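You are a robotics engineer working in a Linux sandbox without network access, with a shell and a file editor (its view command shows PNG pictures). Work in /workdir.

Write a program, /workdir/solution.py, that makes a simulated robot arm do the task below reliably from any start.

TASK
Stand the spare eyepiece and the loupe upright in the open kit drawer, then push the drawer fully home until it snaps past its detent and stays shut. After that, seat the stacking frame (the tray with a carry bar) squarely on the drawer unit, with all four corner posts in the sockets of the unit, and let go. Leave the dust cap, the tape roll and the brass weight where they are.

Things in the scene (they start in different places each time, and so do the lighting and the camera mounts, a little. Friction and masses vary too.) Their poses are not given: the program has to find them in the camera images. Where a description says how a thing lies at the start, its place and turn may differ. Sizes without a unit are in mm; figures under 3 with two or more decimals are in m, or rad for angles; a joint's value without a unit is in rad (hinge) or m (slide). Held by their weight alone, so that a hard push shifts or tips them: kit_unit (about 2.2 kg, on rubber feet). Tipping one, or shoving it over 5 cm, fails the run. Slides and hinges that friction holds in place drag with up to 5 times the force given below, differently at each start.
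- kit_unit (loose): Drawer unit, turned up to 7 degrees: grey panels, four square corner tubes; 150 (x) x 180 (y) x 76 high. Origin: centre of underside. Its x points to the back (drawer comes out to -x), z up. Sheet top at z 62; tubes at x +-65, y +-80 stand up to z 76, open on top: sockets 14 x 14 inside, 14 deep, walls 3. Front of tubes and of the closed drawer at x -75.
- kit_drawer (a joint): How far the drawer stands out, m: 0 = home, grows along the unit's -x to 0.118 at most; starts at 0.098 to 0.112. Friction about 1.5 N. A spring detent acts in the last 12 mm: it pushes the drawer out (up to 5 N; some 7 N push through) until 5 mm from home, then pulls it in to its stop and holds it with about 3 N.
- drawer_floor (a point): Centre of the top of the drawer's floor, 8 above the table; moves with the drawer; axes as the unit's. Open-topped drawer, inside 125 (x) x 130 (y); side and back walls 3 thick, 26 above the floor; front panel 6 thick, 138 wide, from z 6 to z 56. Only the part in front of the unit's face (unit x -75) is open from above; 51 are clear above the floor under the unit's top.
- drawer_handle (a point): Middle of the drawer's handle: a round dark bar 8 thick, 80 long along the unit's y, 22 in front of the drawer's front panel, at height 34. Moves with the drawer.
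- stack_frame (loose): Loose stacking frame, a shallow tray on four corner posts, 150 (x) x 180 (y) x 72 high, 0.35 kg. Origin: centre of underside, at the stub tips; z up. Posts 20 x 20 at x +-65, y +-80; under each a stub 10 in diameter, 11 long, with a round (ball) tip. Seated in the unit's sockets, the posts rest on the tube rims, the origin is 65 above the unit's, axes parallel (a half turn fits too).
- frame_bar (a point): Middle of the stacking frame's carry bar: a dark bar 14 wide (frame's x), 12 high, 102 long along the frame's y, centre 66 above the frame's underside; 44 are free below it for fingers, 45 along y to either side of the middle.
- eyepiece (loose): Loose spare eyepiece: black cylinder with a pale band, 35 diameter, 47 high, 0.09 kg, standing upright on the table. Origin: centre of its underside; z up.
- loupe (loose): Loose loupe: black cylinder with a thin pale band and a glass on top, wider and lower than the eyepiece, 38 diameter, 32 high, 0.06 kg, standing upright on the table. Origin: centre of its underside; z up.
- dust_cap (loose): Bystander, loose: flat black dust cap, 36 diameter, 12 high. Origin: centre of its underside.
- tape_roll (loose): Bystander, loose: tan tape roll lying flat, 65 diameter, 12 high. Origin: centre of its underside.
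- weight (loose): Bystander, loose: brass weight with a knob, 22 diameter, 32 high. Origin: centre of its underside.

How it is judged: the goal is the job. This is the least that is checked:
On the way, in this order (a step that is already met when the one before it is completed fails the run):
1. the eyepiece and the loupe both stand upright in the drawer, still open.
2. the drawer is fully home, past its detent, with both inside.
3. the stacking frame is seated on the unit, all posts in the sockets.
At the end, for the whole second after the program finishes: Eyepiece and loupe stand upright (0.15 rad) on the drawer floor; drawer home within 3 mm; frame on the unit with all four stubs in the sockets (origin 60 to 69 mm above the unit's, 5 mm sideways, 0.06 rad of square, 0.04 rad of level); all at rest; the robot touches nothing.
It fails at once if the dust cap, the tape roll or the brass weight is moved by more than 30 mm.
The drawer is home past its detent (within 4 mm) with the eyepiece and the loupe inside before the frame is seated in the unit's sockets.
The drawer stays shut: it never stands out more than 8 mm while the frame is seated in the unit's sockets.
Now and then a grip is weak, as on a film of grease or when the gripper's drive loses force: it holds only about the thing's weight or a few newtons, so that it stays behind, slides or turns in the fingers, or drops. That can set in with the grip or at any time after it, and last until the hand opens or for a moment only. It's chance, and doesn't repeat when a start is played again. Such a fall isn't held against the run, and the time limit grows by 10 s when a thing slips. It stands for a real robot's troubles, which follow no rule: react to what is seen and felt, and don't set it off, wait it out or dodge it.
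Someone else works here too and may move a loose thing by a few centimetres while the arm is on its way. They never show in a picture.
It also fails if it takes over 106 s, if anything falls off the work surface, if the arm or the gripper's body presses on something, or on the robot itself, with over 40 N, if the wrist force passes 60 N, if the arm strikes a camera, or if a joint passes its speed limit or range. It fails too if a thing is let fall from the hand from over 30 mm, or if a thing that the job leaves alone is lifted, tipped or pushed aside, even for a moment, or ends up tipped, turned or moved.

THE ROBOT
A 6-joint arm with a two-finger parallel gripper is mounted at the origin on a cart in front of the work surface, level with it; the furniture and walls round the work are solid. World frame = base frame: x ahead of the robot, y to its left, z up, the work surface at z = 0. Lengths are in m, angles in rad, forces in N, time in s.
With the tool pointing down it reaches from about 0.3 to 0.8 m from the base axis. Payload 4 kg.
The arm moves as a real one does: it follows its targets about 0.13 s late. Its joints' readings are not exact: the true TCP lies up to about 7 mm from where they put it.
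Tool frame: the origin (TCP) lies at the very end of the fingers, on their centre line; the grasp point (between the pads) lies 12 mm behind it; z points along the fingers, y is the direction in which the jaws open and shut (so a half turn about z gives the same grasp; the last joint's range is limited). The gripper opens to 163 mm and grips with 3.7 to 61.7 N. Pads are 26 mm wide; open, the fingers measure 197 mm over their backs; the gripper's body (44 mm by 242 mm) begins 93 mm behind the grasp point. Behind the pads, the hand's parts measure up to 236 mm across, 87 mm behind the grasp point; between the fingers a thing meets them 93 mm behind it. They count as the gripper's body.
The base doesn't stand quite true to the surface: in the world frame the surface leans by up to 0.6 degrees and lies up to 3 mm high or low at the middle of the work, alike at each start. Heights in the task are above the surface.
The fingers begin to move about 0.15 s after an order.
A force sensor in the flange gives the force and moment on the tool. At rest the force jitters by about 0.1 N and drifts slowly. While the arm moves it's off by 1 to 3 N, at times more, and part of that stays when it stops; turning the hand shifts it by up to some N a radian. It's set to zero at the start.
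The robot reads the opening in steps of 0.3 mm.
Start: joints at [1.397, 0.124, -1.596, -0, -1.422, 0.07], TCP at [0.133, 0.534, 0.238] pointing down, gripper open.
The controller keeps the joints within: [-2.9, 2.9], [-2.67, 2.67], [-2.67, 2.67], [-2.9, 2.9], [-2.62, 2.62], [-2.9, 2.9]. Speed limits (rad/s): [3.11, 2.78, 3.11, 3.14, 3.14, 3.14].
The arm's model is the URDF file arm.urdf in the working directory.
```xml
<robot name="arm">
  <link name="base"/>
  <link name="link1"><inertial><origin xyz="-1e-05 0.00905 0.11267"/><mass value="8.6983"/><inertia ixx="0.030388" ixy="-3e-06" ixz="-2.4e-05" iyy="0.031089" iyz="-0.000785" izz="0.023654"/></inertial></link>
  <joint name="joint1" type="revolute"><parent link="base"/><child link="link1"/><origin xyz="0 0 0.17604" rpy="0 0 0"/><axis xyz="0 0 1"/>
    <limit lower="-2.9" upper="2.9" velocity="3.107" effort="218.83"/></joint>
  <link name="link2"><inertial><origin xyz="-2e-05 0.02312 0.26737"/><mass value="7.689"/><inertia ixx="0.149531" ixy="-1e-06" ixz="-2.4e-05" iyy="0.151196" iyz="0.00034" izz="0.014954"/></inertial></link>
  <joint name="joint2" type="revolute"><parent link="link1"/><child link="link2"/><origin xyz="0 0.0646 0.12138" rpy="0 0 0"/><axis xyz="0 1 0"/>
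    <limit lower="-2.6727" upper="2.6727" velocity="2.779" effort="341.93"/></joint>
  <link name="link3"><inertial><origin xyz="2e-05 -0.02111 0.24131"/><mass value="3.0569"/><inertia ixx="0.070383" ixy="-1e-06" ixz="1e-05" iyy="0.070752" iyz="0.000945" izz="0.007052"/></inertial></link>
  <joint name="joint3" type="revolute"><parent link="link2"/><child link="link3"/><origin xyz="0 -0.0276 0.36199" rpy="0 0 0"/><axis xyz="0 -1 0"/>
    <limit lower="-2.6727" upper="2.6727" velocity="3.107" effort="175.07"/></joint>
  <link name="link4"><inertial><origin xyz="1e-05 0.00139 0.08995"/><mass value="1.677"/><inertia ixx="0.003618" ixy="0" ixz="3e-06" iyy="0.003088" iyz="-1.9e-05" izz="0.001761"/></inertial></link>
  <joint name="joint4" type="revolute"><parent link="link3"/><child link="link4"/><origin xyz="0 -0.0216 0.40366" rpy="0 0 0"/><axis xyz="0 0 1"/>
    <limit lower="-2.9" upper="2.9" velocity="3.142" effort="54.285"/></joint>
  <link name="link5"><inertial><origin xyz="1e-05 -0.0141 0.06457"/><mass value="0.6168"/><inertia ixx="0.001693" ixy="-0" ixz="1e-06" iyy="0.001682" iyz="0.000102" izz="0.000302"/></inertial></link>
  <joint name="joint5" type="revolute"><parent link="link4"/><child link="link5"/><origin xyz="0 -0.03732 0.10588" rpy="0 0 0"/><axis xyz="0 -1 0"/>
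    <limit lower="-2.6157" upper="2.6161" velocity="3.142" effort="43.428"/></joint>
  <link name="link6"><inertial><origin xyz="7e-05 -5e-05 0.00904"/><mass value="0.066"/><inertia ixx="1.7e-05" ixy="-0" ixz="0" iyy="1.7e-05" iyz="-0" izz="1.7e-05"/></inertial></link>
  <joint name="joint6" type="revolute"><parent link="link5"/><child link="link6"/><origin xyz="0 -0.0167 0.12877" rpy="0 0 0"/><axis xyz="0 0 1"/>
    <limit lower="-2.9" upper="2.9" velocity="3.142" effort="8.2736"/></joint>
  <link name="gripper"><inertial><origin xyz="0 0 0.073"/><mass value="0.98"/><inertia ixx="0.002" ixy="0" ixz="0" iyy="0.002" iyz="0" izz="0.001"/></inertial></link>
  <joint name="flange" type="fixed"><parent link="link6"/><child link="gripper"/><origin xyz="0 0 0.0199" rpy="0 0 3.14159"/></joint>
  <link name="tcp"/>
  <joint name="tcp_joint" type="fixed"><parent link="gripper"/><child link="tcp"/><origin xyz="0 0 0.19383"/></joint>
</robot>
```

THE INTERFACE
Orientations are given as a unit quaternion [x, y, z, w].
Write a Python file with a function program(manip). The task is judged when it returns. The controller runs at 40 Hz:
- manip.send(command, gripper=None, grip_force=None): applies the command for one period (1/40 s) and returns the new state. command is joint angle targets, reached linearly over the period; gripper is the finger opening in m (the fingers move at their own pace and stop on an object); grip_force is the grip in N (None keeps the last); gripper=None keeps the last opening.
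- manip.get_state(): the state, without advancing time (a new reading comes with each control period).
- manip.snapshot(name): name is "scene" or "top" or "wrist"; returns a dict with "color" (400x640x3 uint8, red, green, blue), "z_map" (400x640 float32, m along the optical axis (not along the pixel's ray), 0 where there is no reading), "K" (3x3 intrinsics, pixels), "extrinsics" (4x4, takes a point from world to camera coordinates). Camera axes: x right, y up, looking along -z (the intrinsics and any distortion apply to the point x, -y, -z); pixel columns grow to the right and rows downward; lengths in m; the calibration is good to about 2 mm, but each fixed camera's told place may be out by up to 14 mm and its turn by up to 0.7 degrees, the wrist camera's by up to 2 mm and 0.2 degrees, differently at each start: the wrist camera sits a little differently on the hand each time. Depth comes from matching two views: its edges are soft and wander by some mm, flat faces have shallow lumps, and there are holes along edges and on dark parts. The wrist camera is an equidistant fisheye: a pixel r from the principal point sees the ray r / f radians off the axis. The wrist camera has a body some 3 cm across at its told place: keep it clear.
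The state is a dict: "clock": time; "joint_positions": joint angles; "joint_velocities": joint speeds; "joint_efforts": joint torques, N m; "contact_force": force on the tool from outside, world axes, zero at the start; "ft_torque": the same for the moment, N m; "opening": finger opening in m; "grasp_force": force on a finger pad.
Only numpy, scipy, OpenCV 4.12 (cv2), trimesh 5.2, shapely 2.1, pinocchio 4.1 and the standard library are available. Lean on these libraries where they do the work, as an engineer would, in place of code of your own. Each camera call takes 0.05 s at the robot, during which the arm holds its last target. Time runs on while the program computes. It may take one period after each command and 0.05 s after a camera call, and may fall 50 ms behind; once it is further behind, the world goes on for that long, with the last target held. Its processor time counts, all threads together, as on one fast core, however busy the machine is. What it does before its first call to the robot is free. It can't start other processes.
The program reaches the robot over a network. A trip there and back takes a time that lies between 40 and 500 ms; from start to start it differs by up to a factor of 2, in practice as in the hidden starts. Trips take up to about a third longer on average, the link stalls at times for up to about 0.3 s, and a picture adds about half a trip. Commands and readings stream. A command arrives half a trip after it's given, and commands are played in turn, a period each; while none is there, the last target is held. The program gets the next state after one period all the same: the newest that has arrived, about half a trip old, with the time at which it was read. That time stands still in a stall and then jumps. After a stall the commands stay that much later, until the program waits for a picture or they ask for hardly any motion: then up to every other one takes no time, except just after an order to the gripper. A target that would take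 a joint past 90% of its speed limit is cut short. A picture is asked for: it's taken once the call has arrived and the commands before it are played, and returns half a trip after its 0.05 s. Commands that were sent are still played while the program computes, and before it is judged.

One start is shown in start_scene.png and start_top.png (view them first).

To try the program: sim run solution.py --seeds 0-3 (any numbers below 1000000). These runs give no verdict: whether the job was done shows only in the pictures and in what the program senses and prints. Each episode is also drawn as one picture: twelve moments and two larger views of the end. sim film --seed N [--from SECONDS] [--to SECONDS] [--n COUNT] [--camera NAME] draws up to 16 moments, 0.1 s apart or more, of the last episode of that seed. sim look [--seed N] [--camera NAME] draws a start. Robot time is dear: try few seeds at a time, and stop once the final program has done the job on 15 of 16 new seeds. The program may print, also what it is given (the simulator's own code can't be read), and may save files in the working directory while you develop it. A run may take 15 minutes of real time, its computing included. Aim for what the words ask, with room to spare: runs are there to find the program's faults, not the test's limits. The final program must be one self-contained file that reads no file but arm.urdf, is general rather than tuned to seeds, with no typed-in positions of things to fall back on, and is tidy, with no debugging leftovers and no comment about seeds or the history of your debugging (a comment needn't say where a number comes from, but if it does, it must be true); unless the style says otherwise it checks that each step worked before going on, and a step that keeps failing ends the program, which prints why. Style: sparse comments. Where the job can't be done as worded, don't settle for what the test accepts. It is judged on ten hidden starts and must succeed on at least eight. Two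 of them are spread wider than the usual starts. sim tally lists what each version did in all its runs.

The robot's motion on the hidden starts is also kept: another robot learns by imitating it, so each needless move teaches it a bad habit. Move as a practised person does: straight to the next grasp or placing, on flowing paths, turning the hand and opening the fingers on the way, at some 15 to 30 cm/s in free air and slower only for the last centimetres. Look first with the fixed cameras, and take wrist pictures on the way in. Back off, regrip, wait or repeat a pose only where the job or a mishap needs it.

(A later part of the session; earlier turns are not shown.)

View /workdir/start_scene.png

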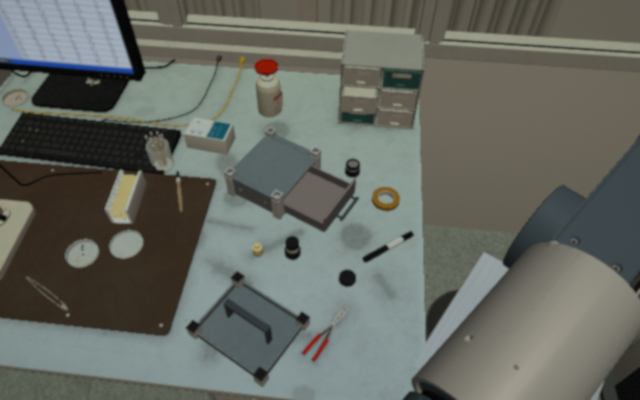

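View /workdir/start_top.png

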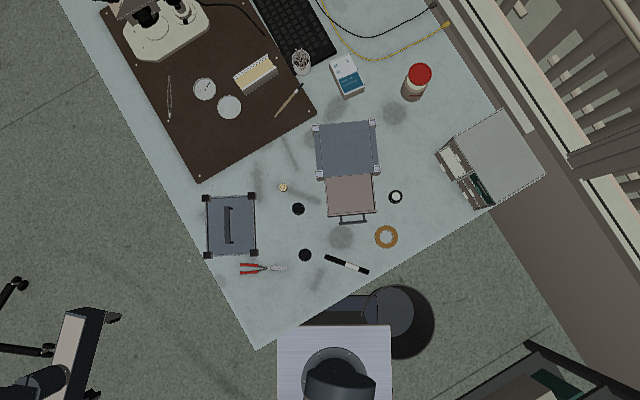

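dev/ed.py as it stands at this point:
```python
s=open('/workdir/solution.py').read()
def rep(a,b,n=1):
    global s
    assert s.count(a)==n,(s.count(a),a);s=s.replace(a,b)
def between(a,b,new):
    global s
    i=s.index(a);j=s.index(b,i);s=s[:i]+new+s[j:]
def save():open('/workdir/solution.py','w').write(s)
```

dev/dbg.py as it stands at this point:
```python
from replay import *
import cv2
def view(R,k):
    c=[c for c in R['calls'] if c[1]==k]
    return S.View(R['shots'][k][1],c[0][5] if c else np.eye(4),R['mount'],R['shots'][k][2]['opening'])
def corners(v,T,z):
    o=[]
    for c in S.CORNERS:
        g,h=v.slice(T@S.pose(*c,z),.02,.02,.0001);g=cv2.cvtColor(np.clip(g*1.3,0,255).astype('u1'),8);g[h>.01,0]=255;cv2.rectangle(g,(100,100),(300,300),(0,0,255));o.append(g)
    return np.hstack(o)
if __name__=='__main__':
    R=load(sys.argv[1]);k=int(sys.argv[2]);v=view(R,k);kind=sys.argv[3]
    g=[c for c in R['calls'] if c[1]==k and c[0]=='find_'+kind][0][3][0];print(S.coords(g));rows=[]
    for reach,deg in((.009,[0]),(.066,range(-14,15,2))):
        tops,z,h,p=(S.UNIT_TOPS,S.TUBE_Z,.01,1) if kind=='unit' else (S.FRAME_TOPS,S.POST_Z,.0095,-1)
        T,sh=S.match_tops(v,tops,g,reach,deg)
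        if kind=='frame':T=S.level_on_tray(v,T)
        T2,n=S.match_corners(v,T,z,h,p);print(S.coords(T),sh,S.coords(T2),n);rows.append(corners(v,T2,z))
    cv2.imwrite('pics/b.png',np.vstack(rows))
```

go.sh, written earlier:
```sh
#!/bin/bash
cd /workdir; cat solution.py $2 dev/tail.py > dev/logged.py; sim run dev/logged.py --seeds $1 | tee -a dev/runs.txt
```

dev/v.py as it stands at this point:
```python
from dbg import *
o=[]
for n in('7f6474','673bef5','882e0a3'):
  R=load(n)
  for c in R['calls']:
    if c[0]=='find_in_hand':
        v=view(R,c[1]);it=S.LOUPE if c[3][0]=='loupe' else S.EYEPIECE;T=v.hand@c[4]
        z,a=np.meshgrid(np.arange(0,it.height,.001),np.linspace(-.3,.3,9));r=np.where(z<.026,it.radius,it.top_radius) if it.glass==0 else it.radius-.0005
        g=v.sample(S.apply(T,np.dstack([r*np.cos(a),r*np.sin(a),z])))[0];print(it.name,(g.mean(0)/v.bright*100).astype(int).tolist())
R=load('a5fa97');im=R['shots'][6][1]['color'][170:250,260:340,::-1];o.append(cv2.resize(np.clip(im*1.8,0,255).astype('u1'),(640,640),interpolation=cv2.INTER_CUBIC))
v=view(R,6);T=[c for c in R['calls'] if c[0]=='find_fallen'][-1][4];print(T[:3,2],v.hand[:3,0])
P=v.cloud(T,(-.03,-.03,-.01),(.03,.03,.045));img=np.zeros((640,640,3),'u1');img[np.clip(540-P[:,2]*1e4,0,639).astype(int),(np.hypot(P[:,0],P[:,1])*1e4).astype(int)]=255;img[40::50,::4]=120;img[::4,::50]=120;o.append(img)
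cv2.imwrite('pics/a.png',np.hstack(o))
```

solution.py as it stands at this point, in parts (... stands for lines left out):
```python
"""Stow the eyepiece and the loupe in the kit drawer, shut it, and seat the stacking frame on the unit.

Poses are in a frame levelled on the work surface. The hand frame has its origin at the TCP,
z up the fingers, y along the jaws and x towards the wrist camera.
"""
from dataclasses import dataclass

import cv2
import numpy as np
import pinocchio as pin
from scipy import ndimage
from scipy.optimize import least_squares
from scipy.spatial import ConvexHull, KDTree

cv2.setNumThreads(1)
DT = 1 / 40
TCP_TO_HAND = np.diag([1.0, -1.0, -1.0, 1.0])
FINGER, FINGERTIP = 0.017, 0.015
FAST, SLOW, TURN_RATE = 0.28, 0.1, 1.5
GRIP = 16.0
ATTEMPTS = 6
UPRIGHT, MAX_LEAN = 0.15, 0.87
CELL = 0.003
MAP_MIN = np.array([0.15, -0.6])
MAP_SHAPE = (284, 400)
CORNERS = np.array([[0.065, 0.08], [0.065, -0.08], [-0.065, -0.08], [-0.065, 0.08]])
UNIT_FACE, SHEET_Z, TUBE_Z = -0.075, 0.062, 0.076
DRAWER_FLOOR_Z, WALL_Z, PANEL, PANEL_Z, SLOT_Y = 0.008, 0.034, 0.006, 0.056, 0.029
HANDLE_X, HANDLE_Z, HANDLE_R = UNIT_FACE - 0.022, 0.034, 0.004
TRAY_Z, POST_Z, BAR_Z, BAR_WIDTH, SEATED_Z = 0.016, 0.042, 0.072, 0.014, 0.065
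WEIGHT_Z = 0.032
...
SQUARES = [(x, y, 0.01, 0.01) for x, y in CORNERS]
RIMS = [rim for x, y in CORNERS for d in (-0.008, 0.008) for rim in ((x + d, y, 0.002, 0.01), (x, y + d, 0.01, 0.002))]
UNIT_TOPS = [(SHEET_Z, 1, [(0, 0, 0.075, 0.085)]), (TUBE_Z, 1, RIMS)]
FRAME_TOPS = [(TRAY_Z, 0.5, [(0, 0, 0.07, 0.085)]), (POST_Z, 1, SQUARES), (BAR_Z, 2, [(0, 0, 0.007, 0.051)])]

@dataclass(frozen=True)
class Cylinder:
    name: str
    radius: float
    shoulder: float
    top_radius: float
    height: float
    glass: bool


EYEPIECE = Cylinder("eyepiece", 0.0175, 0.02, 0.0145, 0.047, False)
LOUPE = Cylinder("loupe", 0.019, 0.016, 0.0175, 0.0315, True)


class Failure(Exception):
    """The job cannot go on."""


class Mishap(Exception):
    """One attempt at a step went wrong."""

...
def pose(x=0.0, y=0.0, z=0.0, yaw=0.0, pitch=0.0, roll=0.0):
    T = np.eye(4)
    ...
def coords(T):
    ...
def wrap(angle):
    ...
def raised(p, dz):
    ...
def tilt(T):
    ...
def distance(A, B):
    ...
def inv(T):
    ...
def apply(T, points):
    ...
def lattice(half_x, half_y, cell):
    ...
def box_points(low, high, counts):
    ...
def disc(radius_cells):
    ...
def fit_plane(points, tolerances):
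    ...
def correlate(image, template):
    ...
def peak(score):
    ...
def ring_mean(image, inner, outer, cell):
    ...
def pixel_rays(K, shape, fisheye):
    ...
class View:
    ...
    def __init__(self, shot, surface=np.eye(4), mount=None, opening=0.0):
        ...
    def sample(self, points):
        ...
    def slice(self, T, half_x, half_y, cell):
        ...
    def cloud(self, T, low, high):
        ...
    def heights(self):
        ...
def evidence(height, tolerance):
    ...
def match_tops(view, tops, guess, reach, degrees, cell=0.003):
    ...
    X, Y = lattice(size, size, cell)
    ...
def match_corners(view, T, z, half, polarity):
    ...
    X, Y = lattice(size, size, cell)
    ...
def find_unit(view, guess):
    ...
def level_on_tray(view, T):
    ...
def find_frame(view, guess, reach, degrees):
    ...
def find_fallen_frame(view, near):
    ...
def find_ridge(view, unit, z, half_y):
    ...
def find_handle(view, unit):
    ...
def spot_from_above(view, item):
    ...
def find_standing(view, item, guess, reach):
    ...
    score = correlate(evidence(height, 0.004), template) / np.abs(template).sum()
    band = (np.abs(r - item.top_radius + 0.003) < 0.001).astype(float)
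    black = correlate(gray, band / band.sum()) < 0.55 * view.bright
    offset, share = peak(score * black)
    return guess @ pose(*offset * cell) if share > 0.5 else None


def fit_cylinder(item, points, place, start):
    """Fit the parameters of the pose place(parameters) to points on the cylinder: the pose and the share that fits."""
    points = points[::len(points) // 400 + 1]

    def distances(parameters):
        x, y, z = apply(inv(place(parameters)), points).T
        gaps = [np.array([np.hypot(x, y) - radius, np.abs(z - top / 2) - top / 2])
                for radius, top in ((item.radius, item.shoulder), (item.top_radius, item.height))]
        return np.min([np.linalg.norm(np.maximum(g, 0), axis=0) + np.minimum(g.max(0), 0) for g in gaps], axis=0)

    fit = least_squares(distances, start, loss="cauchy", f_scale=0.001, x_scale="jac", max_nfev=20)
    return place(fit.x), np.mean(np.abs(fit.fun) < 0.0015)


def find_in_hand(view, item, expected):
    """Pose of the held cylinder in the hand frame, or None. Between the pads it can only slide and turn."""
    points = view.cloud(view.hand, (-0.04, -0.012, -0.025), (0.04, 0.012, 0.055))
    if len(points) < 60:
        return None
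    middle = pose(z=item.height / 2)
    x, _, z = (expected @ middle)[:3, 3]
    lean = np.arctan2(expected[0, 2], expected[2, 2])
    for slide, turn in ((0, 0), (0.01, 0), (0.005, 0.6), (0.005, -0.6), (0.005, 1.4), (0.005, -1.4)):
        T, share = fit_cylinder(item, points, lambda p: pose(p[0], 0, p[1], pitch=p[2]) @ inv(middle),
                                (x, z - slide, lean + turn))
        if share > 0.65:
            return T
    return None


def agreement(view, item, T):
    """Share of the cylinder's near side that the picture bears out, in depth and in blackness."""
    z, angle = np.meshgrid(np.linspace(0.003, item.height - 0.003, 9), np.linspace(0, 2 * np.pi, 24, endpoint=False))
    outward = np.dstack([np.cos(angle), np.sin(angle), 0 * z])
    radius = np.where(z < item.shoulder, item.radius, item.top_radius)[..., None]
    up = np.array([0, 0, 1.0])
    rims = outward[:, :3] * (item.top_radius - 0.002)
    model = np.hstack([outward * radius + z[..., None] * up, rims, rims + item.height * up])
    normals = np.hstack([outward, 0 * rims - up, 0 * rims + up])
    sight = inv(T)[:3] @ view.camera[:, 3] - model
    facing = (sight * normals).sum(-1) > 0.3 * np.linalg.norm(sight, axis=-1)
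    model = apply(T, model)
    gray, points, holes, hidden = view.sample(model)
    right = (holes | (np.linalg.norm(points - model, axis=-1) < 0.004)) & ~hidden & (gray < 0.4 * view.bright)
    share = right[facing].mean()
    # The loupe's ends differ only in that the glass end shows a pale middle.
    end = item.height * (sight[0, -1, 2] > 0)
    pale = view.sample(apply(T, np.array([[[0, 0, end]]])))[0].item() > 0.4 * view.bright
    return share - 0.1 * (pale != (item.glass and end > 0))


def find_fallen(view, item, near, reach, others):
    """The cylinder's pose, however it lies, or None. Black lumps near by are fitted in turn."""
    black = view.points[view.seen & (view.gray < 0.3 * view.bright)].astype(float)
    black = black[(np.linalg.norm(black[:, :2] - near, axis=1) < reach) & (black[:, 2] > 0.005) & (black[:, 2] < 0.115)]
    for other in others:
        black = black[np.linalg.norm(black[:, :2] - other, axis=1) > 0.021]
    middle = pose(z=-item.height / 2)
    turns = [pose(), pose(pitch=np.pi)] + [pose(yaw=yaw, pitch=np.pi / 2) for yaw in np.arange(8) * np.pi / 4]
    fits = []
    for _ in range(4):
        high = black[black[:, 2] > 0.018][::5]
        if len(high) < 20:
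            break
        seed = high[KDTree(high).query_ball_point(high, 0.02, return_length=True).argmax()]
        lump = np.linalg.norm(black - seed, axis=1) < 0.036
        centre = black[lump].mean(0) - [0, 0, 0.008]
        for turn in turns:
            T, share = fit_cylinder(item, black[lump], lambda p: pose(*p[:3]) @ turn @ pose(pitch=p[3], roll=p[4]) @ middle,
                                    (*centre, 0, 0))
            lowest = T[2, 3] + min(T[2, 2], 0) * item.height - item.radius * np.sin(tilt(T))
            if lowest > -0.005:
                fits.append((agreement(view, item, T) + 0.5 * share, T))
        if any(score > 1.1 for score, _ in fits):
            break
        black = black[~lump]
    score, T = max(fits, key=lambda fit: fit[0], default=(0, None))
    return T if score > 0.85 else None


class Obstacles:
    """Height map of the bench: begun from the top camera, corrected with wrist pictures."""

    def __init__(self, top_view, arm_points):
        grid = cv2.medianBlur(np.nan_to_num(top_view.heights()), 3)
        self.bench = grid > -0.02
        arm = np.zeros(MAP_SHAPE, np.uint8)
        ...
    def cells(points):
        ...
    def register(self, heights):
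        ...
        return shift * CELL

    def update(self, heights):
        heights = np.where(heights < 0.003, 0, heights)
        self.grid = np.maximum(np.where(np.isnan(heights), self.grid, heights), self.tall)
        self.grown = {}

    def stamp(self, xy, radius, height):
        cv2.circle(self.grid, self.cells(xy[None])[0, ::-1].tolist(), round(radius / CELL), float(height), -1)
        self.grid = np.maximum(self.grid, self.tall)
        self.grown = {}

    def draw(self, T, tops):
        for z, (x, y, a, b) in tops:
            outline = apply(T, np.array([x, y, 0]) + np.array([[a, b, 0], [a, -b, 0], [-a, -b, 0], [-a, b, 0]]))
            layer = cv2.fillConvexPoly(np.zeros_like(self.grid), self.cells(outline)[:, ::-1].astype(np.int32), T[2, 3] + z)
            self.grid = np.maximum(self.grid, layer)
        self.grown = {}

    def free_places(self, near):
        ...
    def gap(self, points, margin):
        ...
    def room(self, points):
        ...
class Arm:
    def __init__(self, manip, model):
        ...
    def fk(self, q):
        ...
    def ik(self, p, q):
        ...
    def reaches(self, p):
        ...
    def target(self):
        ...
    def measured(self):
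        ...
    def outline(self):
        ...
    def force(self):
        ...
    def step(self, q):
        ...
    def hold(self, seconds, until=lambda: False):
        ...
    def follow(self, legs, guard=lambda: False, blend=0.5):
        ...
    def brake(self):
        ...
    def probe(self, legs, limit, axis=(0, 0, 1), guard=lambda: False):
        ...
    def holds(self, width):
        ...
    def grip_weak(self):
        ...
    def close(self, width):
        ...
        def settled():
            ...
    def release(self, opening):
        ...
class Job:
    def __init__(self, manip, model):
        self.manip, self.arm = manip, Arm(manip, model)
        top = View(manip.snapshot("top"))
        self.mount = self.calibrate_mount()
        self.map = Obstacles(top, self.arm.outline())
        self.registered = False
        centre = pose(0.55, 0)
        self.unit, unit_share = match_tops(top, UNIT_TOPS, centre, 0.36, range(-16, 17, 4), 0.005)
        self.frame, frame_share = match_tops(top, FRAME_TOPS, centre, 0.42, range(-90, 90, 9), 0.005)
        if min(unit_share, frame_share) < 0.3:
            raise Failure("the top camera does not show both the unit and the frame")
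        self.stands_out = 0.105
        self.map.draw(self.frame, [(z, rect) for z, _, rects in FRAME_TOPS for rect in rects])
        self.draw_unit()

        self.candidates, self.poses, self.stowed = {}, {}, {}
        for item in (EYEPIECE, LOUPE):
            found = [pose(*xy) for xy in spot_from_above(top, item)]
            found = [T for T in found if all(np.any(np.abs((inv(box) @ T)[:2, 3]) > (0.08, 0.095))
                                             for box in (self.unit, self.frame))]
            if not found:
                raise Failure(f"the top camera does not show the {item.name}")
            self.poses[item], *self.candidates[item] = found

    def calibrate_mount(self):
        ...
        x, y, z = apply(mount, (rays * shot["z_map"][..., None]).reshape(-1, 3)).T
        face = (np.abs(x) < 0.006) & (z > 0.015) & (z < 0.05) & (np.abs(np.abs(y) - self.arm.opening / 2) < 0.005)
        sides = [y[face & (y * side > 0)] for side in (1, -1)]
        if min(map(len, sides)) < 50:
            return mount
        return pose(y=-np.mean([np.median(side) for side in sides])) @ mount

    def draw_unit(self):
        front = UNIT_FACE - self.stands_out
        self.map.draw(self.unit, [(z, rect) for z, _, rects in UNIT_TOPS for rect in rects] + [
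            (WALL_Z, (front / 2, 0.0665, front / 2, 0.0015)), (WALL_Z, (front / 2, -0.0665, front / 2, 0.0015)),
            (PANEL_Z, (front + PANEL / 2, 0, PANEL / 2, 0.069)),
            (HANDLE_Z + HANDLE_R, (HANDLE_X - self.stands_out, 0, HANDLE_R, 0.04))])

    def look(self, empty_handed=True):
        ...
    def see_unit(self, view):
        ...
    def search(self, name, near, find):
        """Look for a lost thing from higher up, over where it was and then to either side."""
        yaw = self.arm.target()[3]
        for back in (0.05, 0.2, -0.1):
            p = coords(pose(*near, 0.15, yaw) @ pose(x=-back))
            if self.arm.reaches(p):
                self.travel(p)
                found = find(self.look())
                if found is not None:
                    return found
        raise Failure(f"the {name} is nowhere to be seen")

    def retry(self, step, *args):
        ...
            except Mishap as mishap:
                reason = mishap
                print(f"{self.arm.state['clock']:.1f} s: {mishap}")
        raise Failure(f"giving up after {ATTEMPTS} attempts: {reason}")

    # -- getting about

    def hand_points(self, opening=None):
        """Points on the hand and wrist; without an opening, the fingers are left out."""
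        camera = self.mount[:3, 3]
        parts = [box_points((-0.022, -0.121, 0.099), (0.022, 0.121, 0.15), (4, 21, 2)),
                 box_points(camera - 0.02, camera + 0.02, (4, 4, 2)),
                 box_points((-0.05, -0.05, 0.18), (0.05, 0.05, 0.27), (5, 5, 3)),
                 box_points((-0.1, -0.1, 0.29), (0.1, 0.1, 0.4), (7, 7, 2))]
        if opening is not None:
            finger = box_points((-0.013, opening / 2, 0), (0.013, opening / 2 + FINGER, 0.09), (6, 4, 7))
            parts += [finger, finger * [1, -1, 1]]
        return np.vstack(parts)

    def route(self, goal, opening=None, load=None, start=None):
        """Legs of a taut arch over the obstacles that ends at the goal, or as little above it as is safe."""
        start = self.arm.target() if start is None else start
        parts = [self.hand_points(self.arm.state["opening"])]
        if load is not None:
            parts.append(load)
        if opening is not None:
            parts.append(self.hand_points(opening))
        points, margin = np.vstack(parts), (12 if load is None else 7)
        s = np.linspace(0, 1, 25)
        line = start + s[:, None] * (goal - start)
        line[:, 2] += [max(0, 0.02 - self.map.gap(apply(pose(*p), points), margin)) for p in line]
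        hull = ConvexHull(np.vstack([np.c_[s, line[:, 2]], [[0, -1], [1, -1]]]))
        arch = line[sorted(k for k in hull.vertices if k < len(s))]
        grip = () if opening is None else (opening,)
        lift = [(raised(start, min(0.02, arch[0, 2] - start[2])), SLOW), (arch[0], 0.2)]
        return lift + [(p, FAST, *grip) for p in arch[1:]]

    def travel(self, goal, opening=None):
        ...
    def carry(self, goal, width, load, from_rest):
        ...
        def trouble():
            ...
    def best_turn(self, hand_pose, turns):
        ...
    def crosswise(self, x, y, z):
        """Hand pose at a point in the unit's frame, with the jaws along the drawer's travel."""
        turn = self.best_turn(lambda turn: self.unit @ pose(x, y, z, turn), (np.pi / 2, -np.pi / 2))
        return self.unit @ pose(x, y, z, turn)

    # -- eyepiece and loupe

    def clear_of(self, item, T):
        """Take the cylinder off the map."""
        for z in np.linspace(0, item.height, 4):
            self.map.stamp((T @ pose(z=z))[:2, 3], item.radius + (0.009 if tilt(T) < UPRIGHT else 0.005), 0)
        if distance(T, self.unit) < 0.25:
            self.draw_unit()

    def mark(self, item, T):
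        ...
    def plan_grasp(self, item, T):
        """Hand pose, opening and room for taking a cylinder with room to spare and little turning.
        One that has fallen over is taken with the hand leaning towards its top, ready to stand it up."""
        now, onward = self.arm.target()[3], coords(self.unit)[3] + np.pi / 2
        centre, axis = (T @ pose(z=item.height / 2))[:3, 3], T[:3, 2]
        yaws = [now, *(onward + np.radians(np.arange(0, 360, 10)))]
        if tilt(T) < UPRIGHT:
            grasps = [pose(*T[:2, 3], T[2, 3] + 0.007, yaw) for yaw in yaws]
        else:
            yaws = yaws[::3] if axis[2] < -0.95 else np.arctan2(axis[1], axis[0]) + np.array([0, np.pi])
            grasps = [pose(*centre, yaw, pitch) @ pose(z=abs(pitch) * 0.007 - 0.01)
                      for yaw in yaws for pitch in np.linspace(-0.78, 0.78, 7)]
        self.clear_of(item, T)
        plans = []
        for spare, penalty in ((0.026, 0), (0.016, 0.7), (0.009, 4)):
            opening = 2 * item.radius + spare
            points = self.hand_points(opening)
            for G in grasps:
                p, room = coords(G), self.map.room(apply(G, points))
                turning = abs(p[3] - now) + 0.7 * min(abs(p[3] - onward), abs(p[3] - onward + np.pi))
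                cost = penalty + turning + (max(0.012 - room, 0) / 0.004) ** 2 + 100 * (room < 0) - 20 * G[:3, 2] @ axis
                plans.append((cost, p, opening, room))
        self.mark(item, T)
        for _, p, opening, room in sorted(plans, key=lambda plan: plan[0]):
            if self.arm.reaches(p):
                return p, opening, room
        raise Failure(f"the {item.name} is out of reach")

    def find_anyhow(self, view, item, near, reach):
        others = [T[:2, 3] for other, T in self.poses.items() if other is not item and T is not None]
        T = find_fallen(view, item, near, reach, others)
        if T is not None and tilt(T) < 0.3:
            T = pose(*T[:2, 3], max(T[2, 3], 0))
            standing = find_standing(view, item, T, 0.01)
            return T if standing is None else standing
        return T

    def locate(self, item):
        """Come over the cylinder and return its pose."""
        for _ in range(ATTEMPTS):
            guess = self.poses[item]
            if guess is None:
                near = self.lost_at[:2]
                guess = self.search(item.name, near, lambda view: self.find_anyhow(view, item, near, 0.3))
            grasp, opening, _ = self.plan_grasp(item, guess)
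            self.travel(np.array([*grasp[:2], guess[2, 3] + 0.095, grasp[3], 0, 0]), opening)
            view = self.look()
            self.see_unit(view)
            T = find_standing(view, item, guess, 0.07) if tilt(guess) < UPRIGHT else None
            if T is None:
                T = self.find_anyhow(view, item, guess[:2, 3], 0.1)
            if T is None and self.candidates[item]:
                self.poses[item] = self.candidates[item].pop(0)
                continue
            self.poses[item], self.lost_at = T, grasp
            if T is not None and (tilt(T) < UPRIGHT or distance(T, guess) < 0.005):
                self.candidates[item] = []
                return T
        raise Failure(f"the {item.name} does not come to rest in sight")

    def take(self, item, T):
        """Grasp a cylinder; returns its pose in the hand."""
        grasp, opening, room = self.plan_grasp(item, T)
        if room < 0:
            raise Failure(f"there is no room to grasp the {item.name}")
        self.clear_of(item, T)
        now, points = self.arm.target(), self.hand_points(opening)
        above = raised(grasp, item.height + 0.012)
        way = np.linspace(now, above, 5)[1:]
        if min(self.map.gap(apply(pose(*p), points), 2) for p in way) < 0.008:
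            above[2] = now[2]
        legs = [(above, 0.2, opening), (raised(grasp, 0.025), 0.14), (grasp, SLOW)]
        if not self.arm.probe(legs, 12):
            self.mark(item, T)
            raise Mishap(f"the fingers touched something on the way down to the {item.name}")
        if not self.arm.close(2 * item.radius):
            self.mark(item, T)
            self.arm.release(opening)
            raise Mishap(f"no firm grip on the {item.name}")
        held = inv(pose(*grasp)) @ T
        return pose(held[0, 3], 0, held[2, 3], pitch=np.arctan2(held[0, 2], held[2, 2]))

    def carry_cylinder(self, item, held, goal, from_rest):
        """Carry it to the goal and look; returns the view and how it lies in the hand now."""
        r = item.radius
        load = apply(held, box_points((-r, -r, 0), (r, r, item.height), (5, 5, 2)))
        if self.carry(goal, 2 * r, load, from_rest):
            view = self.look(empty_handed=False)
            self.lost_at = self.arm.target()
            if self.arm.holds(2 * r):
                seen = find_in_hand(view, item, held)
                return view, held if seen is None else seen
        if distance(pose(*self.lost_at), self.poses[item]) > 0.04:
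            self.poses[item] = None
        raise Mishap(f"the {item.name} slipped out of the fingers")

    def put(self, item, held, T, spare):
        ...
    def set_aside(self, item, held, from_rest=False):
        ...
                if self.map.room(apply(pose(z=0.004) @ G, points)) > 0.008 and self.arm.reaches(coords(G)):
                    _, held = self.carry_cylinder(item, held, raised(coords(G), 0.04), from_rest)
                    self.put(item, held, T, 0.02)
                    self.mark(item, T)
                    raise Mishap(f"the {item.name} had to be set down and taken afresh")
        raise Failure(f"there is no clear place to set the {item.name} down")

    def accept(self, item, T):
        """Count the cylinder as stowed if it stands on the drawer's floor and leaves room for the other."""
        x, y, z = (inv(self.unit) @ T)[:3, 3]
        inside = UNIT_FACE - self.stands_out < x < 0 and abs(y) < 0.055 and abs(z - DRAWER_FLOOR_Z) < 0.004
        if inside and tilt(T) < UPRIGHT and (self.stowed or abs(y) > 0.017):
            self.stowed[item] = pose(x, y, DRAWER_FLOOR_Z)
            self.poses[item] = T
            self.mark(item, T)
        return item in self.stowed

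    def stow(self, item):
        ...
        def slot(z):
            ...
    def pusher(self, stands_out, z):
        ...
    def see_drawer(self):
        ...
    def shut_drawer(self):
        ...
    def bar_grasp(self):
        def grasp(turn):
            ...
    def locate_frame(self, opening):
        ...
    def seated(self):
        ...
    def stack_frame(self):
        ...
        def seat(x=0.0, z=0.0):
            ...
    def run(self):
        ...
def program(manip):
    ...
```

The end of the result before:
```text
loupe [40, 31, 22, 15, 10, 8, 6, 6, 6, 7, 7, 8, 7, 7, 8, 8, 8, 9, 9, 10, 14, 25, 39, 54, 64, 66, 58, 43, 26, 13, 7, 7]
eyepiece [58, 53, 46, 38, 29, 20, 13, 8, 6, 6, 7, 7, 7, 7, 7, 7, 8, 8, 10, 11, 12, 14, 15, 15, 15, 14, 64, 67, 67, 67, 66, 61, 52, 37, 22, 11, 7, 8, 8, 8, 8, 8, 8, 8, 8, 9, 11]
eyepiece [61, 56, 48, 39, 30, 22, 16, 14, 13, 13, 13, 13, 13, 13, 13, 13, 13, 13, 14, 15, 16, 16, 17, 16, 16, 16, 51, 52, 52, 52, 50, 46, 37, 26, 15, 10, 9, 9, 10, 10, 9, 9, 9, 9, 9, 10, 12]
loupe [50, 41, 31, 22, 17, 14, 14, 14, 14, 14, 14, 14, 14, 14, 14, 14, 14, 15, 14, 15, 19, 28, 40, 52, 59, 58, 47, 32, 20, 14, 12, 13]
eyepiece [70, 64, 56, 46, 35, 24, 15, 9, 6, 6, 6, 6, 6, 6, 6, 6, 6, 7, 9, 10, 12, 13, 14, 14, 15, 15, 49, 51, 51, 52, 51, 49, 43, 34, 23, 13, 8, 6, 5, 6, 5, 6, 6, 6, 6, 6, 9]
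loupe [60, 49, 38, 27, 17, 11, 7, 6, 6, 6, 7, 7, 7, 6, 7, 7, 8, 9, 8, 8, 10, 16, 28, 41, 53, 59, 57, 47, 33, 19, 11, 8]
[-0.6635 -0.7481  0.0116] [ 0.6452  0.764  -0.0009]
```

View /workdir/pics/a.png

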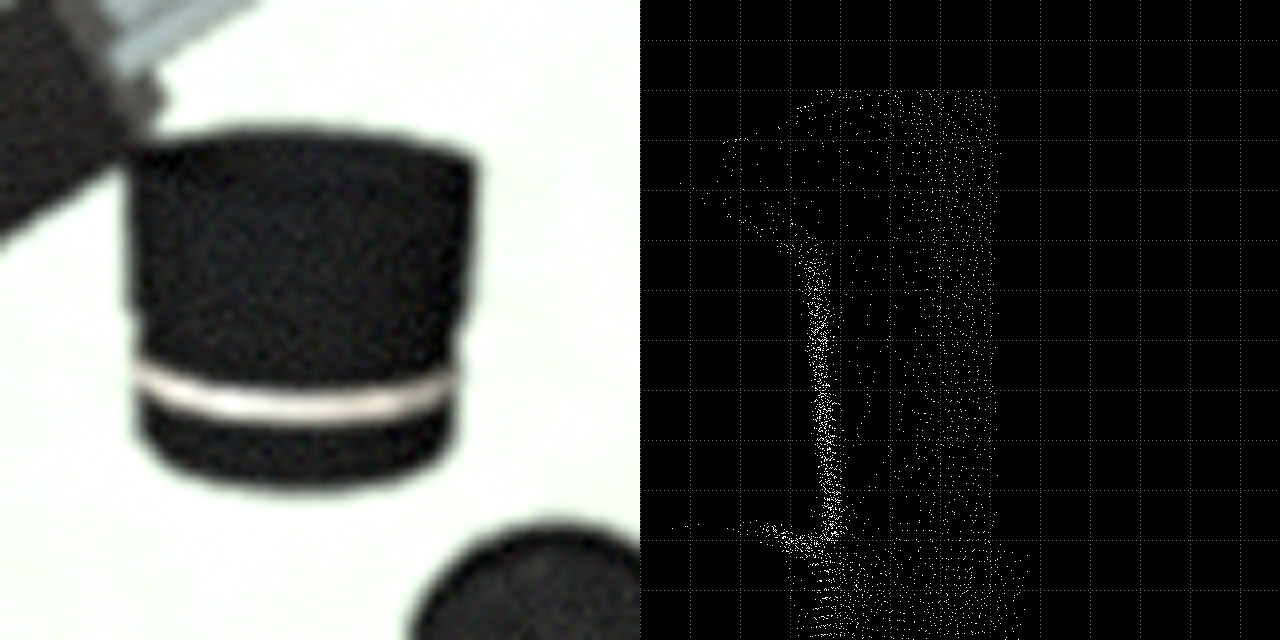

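```bash
cd /workdir; cat > dev/e.py <<'E'
from ed import *
rep("""    height: float
    glass""","""    height: float
    band: float
    glass""")
rep("0.0175, 0.02, 0.0145, 0.047, False","0.0175, 0.022, 0.0145, 0.047, 0.028, False")
rep("0.019, 0.016, 0.0175, 0.0315, True","0.019, 0.018, 0.0175, 0.0315, 0.0245, True")
between("def agreement(","class Obstacles:",'''def agreement(view, item, T):
    """How well the picture bears out the cylinder's near side: in depth, in blackness and in its pale band."""
    levels = [item.band, item.height - item.band, *np.linspace(0.003, item.height - 0.003, 7)]
    z, angle = np.meshgrid(levels, np.linspace(0, 2 * np.pi, 24, endpoint=False))
    outward, up = np.dstack([np.cos(angle), np.sin(angle), 0 * z]), np.array([0, 0, 1.0])
    radius = np.where(z < item.shoulder, item.radius, item.top_radius)[..., None]
    rims = np.hstack([outward[:, :2] * (item.radius - 0.002), outward[:, :2] * (item.top_radius - 0.002) + item.height * up])
    model = np.hstack([outward * radius + z[..., None] * up, rims])
    normals = np.hstack([outward, np.tile([-up, -up, up, up], (len(z), 1, 1))])
    sight = inv(T)[:3] @ view.camera[:, 3] - model
    facing = (sight * normals).sum(-1) > 0.3 * np.linalg.norm(sight, axis=-1)
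    model = apply(T, model)
    gray, points, holes, hidden = view.sample(model)
    right = (holes | (np.linalg.norm(points - model, axis=-1) < 0.004)) & ~hidden
    right[:, 1:] &= gray[:, 1:] < 0.5 * view.bright
    side = facing[:, 0] & ~hidden[:, :2].any(1)
    band = np.median(gray[side, 0] - gray[side, 1]) / view.bright if side.any() else 0
    return right[facing].mean() + np.clip(band, -0.1, 0.1)


def find_fallen(view, item, near, reach, others):
    """The cylinder's pose, however it lies, or None. Dark lumps near by are fitted in turn."""
    x, y, z = cv2.split(view.points)
    around = view.seen & (np.hypot(x - near[0], y - near[1]) < reach) & (z > 0.005) & (z < 0.115)
    for other in others:
        around &= np.hypot(x - other[0], y - other[1]) > 0.021
    middle = pose(z=-item.height / 2)
    turns = [pose(), pose(pitch=np.pi)] + [pose(yaw=yaw, pitch=np.pi / 2) for yaw in np.arange(8) * np.pi / 4]
    fits = []
    for darkness in (0.25, 0.45):
        dark = view.points[around & (view.gray < darkness * view.bright)].astype(float)
        for _ in range(5):
            high = dark[dark[:, 2] > 0.018][::5]
            if len(high) < 20 or any(score > 1.2 for score, _ in fits):
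                break
            seed = high[KDTree(high).query_ball_point(high, 0.018, return_length=True).argmax()]
            lump = np.linalg.norm(dark - seed, axis=1) < 0.034
            centre = dark[lump].mean(0) - [0, 0, 0.012]
            for turn in turns:
                T, share = fit_cylinder(item, dark[lump], (*centre, 0, 0),
                                        lambda p: pose(*p[:3]) @ turn @ pose(pitch=p[3], roll=p[4]) @ middle)
                lowest = T[2, 3] + min(T[2, 2], 0) * item.height - item.radius * np.sin(tilt(T))
                if lowest > -0.006:
                    fits.append((agreement(view, item, T) + 0.5 * share, T))
            dark = dark[~lump]
    score, T = max(fits, key=lambda fit: fit[0], default=(0, None))
    return T if score > 0.9 else None


''')
rep("def fit_cylinder(item, points, place, start):","def fit_cylinder(item, points, start, place):")
rep("""        T, share = fit_cylinder(item, points, lambda p: pose(p[0], 0, p[1], pitch=p[2]) @ inv(middle),
                                (x, z - slide, lean + turn))""","""        T, share = fit_cylinder(item, points, (x, z - slide, lean + turn),
                                lambda p: pose(p[0], 0, p[1], pitch=p[2]) @ inv(middle))""")
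rep("points[::len(points) // 400 + 1]","points[::len(points) // 300 + 1]")
between("    def stamp(self","    def draw(self",'''    def stamp(self, points, height):
        """Set the height of the ground that the points cover."""
        cv2.fillConvexPoly(self.grid, cv2.convexHull(self.cells(points)[:, ::-1].astype(np.int32)), float(height))
        self.grid = np.maximum(self.grid, self.tall)
        self.grown = {}

''')
rep('''    glass: bool
''','''    glass: bool

    def rims(self, margin=0.0):
        """Points round both ends."""
        angle = np.arange(16) * np.pi / 8
        ring = (self.radius + margin) * np.c_[np.cos(angle), np.sin(angle), 0 * angle]
        return np.vstack([ring - [0, 0, margin], ring + [0, 0, self.height + margin]])
''')
between("    def clear_of(self","    def find_anyhow",'''    def erase(self, item, T):
        """Take the cylinder, with the soft edge of its depth image, off the map."""
        self.map.stamp(apply(T, item.rims(0.008 if tilt(T) < UPRIGHT else 0.005)), 0)
        self.draw_known()

    def mark(self, item, T):
        rims = apply(T, item.rims())
        self.map.stamp(rims, rims[:, 2].max())

    def grasps(self, item, T):
        """Hand poses on the cylinder as (pose, width there, cost). One that has fallen over is best
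        taken with the hand leaning towards its top, ready to stand it up."""
        yaws = [self.arm.target()[3], *(coords(self.unit)[3] + np.radians(np.arange(0, 360, 10)))]
        centre, axis, width = (T @ pose(z=item.height / 2))[:3, 3], T[:3, 2], 2 * item.radius
        if tilt(T) < UPRIGHT:
            return [(pose(*T[:2, 3], T[2, 3] + z, yaw), width, cost) for yaw in yaws for z, cost in ((0.007, 0), (0.016, 6))]
        heading, grasps = np.arctan2(axis[1], axis[0]), []
        if axis[2] < -0.95:
            yaws, shifts = yaws[::2], [0]
        else:
            yaws, shifts = [heading, heading + np.pi], [0, -0.008, 0.008]
            grasps = [(pose(*centre[:2], centre[2] - depth, heading + side * np.pi / 2), item.height, 9)
                      for side in (1, -1) for depth in (0.009, 0.004)]
        for yaw, shift, pitch, depth in product(yaws, shifts, np.linspace(-0.78, 0.78, 7), (0.011, 0.005)):
            G = pose(*centre + shift * axis, yaw, pitch) @ pose(z=0.006 * abs(pitch) - depth)
            grasps.append((G, width, 100 * abs(shift) - 200 * depth - 20 * G[:3, 2] @ axis))
        return grasps

    def plan_grasp(self, item, T):
        """The grasp with room to spare and little turning: hand pose, width, opening and room."""
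        now, onward = self.arm.target()[3], coords(self.unit)[3] + np.pi / 2
        self.erase(item, T)
        plans = []
        for G, width, cost in self.grasps(item, T):
            p = coords(G)
            cost += abs(p[3] - now) + 0.7 * min(abs(p[3] - onward), abs(p[3] - onward + np.pi))
            for spare, penalty in ((0.026, 0), (0.016, 0.7), (0.009, 4)):
                room = self.map.room(apply(G, self.hand_points(width + spare)))
                cramped = (max(0.012 - room, 0) / 0.004) ** 2 + 100 * (room < 0)
                plans.append((cost + penalty + cramped, p, width, width + spare, room))
        self.mark(item, T)
        for _, p, *rest in sorted(plans, key=lambda plan: plan[0]):
            if self.arm.reaches(p):
                return p, *rest
        raise Failure(f"the {item.name} is out of reach")

''')
rep("from dataclasses import dataclass\n","from dataclasses import dataclass\nfrom functools import cache\nfrom itertools import product\n")
rep("    def hand_points(self","    @cache\n    def hand_points(self")
rep("""    def draw_unit(self):
        front""","""    def draw_known(self):
        \"\"\"Draw the frame, the unit and the drawer on the map: their thin parts hardly show in depth.\"\"\"
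        self.map.draw(self.frame, [(z, rect) for z, _, rects in FRAME_TOPS for rect in rects])
        front""")
rep("""        self.map.draw(self.frame, [(z, rect) for z, _, rects in FRAME_TOPS for rect in rects])
        self.draw_unit()
""","        self.draw_known()\n")
rep("self.draw_unit()","self.draw_known()")
rep("""            layer = cv2.fillConvexPoly(np.zeros_like(self.grid), self.cells(outline)[:, ::-1].astype(np.int32), T[2, 3] + z)
            self.grid = np.maximum(self.grid, layer)
        self.grown""","""            cv2.fillConvexPoly(layer, self.cells(outline)[:, ::-1].astype(np.int32), T[2, 3] + z)
        self.grid = np.maximum(self.grid, layer)
        self.grown""")
rep("        for z, (x, y, a, b) in tops:","        layer = np.zeros_like(self.grid)\n        for z, (x, y, a, b) in sorted(tops):")
rep("""            grasp, opening, _ = self.plan_grasp(item, guess)
            self.travel(np.array([*grasp[:2], guess[2, 3] + 0.095, grasp[3], 0, 0]), opening)
""","""            grasp, _, opening, _ = self.plan_grasp(item, guess)
            self.travel(np.array([*grasp[:2], grasp[2] + 0.088, grasp[3], 0, 0]), opening)
            self.erase(item, guess)
""")
rep("""        \"\"\"Grasp a cylinder; returns its pose in the hand.\"\"\"
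        grasp, opening, room""","""        \"\"\"Grasp a cylinder; returns its pose in the hand.\"\"\"
        grasp, self.width, opening, room""")
rep("self.clear_of(item, T)","self.erase(item, T)")
rep("self.arm.close(2 * item.radius)","self.arm.close(self.width)")
rep("""        held = inv(pose(*grasp)) @ T
        return pose(held[0, 3], 0, held[2, 3], pitch=np.arctan2(held[0, 2], held[2, 2]))""","""        held = inv(pose(*grasp)) @ T
        if abs(held[1, 2]) > 0.5:
            return held
        return pose(held[0, 3], 0, held[2, 3], pitch=np.arctan2(held[0, 2], held[2, 2]))""")
between("        r = item.radius\n        load","    def accept(",'''        if self.carry(goal, self.width, apply(held, item.rims()), from_rest):
            view = self.look(empty_handed=False)
            self.lost_at = self.arm.target()
            if self.arm.holds(self.width):
                seen = find_in_hand(view, item, held) if abs(held[1, 2]) < 0.5 else None
                return view, held if seen is None else seen
        if distance(pose(*self.lost_at), self.poses[item]) > 0.04:
            self.lost_at[:2] = (self.lost_at[:2] + self.poses[item][:2, 3]) / 2
            self.poses[item] = None
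        raise Mishap(f"the {item.name} slipped out of the fingers")

    def put(self, item, held, T, spare):
        """Lower the held cylinder to the pose T and open the fingers."""
        arm, down = self.arm, coords(T @ inv(held))
        self.poses[item] = T
        above = raised(down, 0.055)
        if np.abs(above - arm.target())[:2].max() > 0.008 or tilt(pose(*down)) > 0.1:
            above[2] = arm.target()[2]
        if not arm.probe([(above, 0.14), (raised(down, 0.012), 0.12), (down, 0.05)], 9, guard=arm.grip_weak):
            arm.hold(0.3)
            if arm.holds(self.width):
                arm.probe([(down, 0.05)], 6, guard=lambda: not arm.holds(self.width))
            if arm.holds(self.width) and arm.target()[2] > down[2] + 0.024:
                self.set_aside(item, held)
        arm.release(self.width + spare)

    def set_aside(self, item, held, from_rest=False):
        """Put the held cylinder on a clear part of the bench, standing if the hand can lean that far, else lying."""
        def resting(xy, yaw):
            lean = np.arctan2(held[0, 2], held[2, 2])
            if abs(held[1, 2]) > 0.5:
                turn = pose(yaw=np.copysign(np.pi / 2, held[1, 2]), pitch=np.pi / 2)
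            else:
                turn = pose(pitch=0 if abs(lean) < MAX_LEAN else np.copysign(np.pi / 2, lean))
            return pose(*xy, item.radius if tilt(turn) > 1 else item.height / 2, yaw) @ turn @ pose(z=-item.height / 2)

        now, points = self.arm.target(), self.hand_points(self.width + 0.02)
        for xy, turn in product(self.map.free_places(now[:2])[:40], (0, 0.5, -0.5, 1, -1, 1.6, -1.6, 2.3, -2.3, np.pi)):
            G = resting(xy, now[3] + turn) @ inv(held)
            if self.map.room(apply(pose(z=0.004) @ G, points)) > 0.008 and self.arm.reaches(coords(G)):
                _, held = self.carry_cylinder(item, held, raised(coords(G), 0.03), from_rest)
                self.put(item, held, resting(xy, now[3] + turn), 0.02)
                self.mark(item, self.poses[item])
                raise Mishap(f"the {item.name} had to be set down and taken afresh")
        raise Failure(f"there is no clear place to set the {item.name} down")

''')
rep("for back in (0.05, 0.2, -0.1):","for back in (0.05, -0.1, 0.2):")
rep("""        self.stands_out = 0.105
""","""        self.stands_out = 0.105
        self.width = self.lost_at = None
""")
rep("""        start = self.arm.target() if start is None else start
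        parts = [self.hand_points(self.arm.state["opening"])]""","""        start = self.arm.target() if start is None else start
        parts = [self.hand_points(round(self.arm.state["opening"], 3))]""")
save()
E
python3 dev/e.py; cat > dev/v.py <<'E'
from dbg import *
import time
for n in('817c92','a5fa97'):
  R=load(n)
  for c in R['calls']:
    if c[0]=='find_fallen':
        v=view(R,c[1]);it=S.LOUPE if c[3][0]=='loupe' else S.EYEPIECE;t=time.process_time();T=S.find_fallen(v,it,*c[3][1:])
        print(n,c[1],None if T is None else (T[:3,3],T[:3,2],S.agreement(v,it,T)),time.process_time()-t)
E
OMP_NUM_THREADS=1 python3 dev/v.py;  dev/go.sh 1-2 dev/h.py
```

```text
817c92 4 (array([ 0.5503, -0.0244,  0.0001]), array([-0.02  , -0.0115,  0.9997]), np.float64(1.0)) 0.09762389799999999
817c92 5 None 0.38076653600000004
817c92 6 (array([ 0.5487, -0.0199, -0.0001]), array([ 0.0005, -0.007 ,  1.    ]), np.float64(1.0)) 0.09476925700000005
a5fa97 3 (array([0.4678, 0.061 , 0.0187]), array([-0.7315, -0.6817, -0.0086]), np.float64(0.9235838975665378)) 0.08877162400000005
a5fa97 4 (array([0.4133, 0.1167, 0.0165]), array([-0.5355, -0.8278,  0.1674]), np.float64(0.6233319030718211)) 0.32816877600000005
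a5fa97 5 (array([0.4119, 0.1111, 0.0179]), array([-0.6526, -0.7566,  0.0407]), np.float64(0.8401958804439615)) 0.2470606849999999
a5fa97 6 (array([0.412 , 0.112 , 0.0185]), array([-0.6501, -0.7599,  0.0018]), np.float64(0.7983099632712518)) 0.10590116100000002
seed 1: ran (47.73 s, 1.27 s of it while the program computed)
  peaks (forces smoothed over 0.04 s; joint_speed as a share of its limit): {'wrist_N': 10.06, 'joint_speed': 0.69}
  printed:
    injected drop at 6.8 [0.565 0.02  0.045]
    7.8 s: the eyepiece slipped out of the fingers
    16.2 s: the eyepiece had to be set down and taken afresh
    Done: eyepiece and loupe stowed, drawer shut, frame seated.
    LOG a7f5c03
seed 2: ran (18.5 s, 0.78 s of it while the program computed)
  peaks (forces smoothed over 0.04 s; joint_speed as a share of its limit): {'wrist_N': 2.46, 'joint_speed': 0.48}; upsets: ['eyepiece was moved 19 mm at 7.7 s']
  printed:
    injected drop at 6.8333 [0.66  0.044 0.041]
    7.7 s: the loupe slipped out of the fingers
    15.1 s: the loupe had to be set down and taken afresh
    Stopped: the way leads out of the arm's reach
    LOG 8e1cfd3
seed 1 drawn, picture: /workdir/pics/film_32_1.png
seed 2 drawn, picture: /workdir/pics/film_32_2.png
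2 run
```

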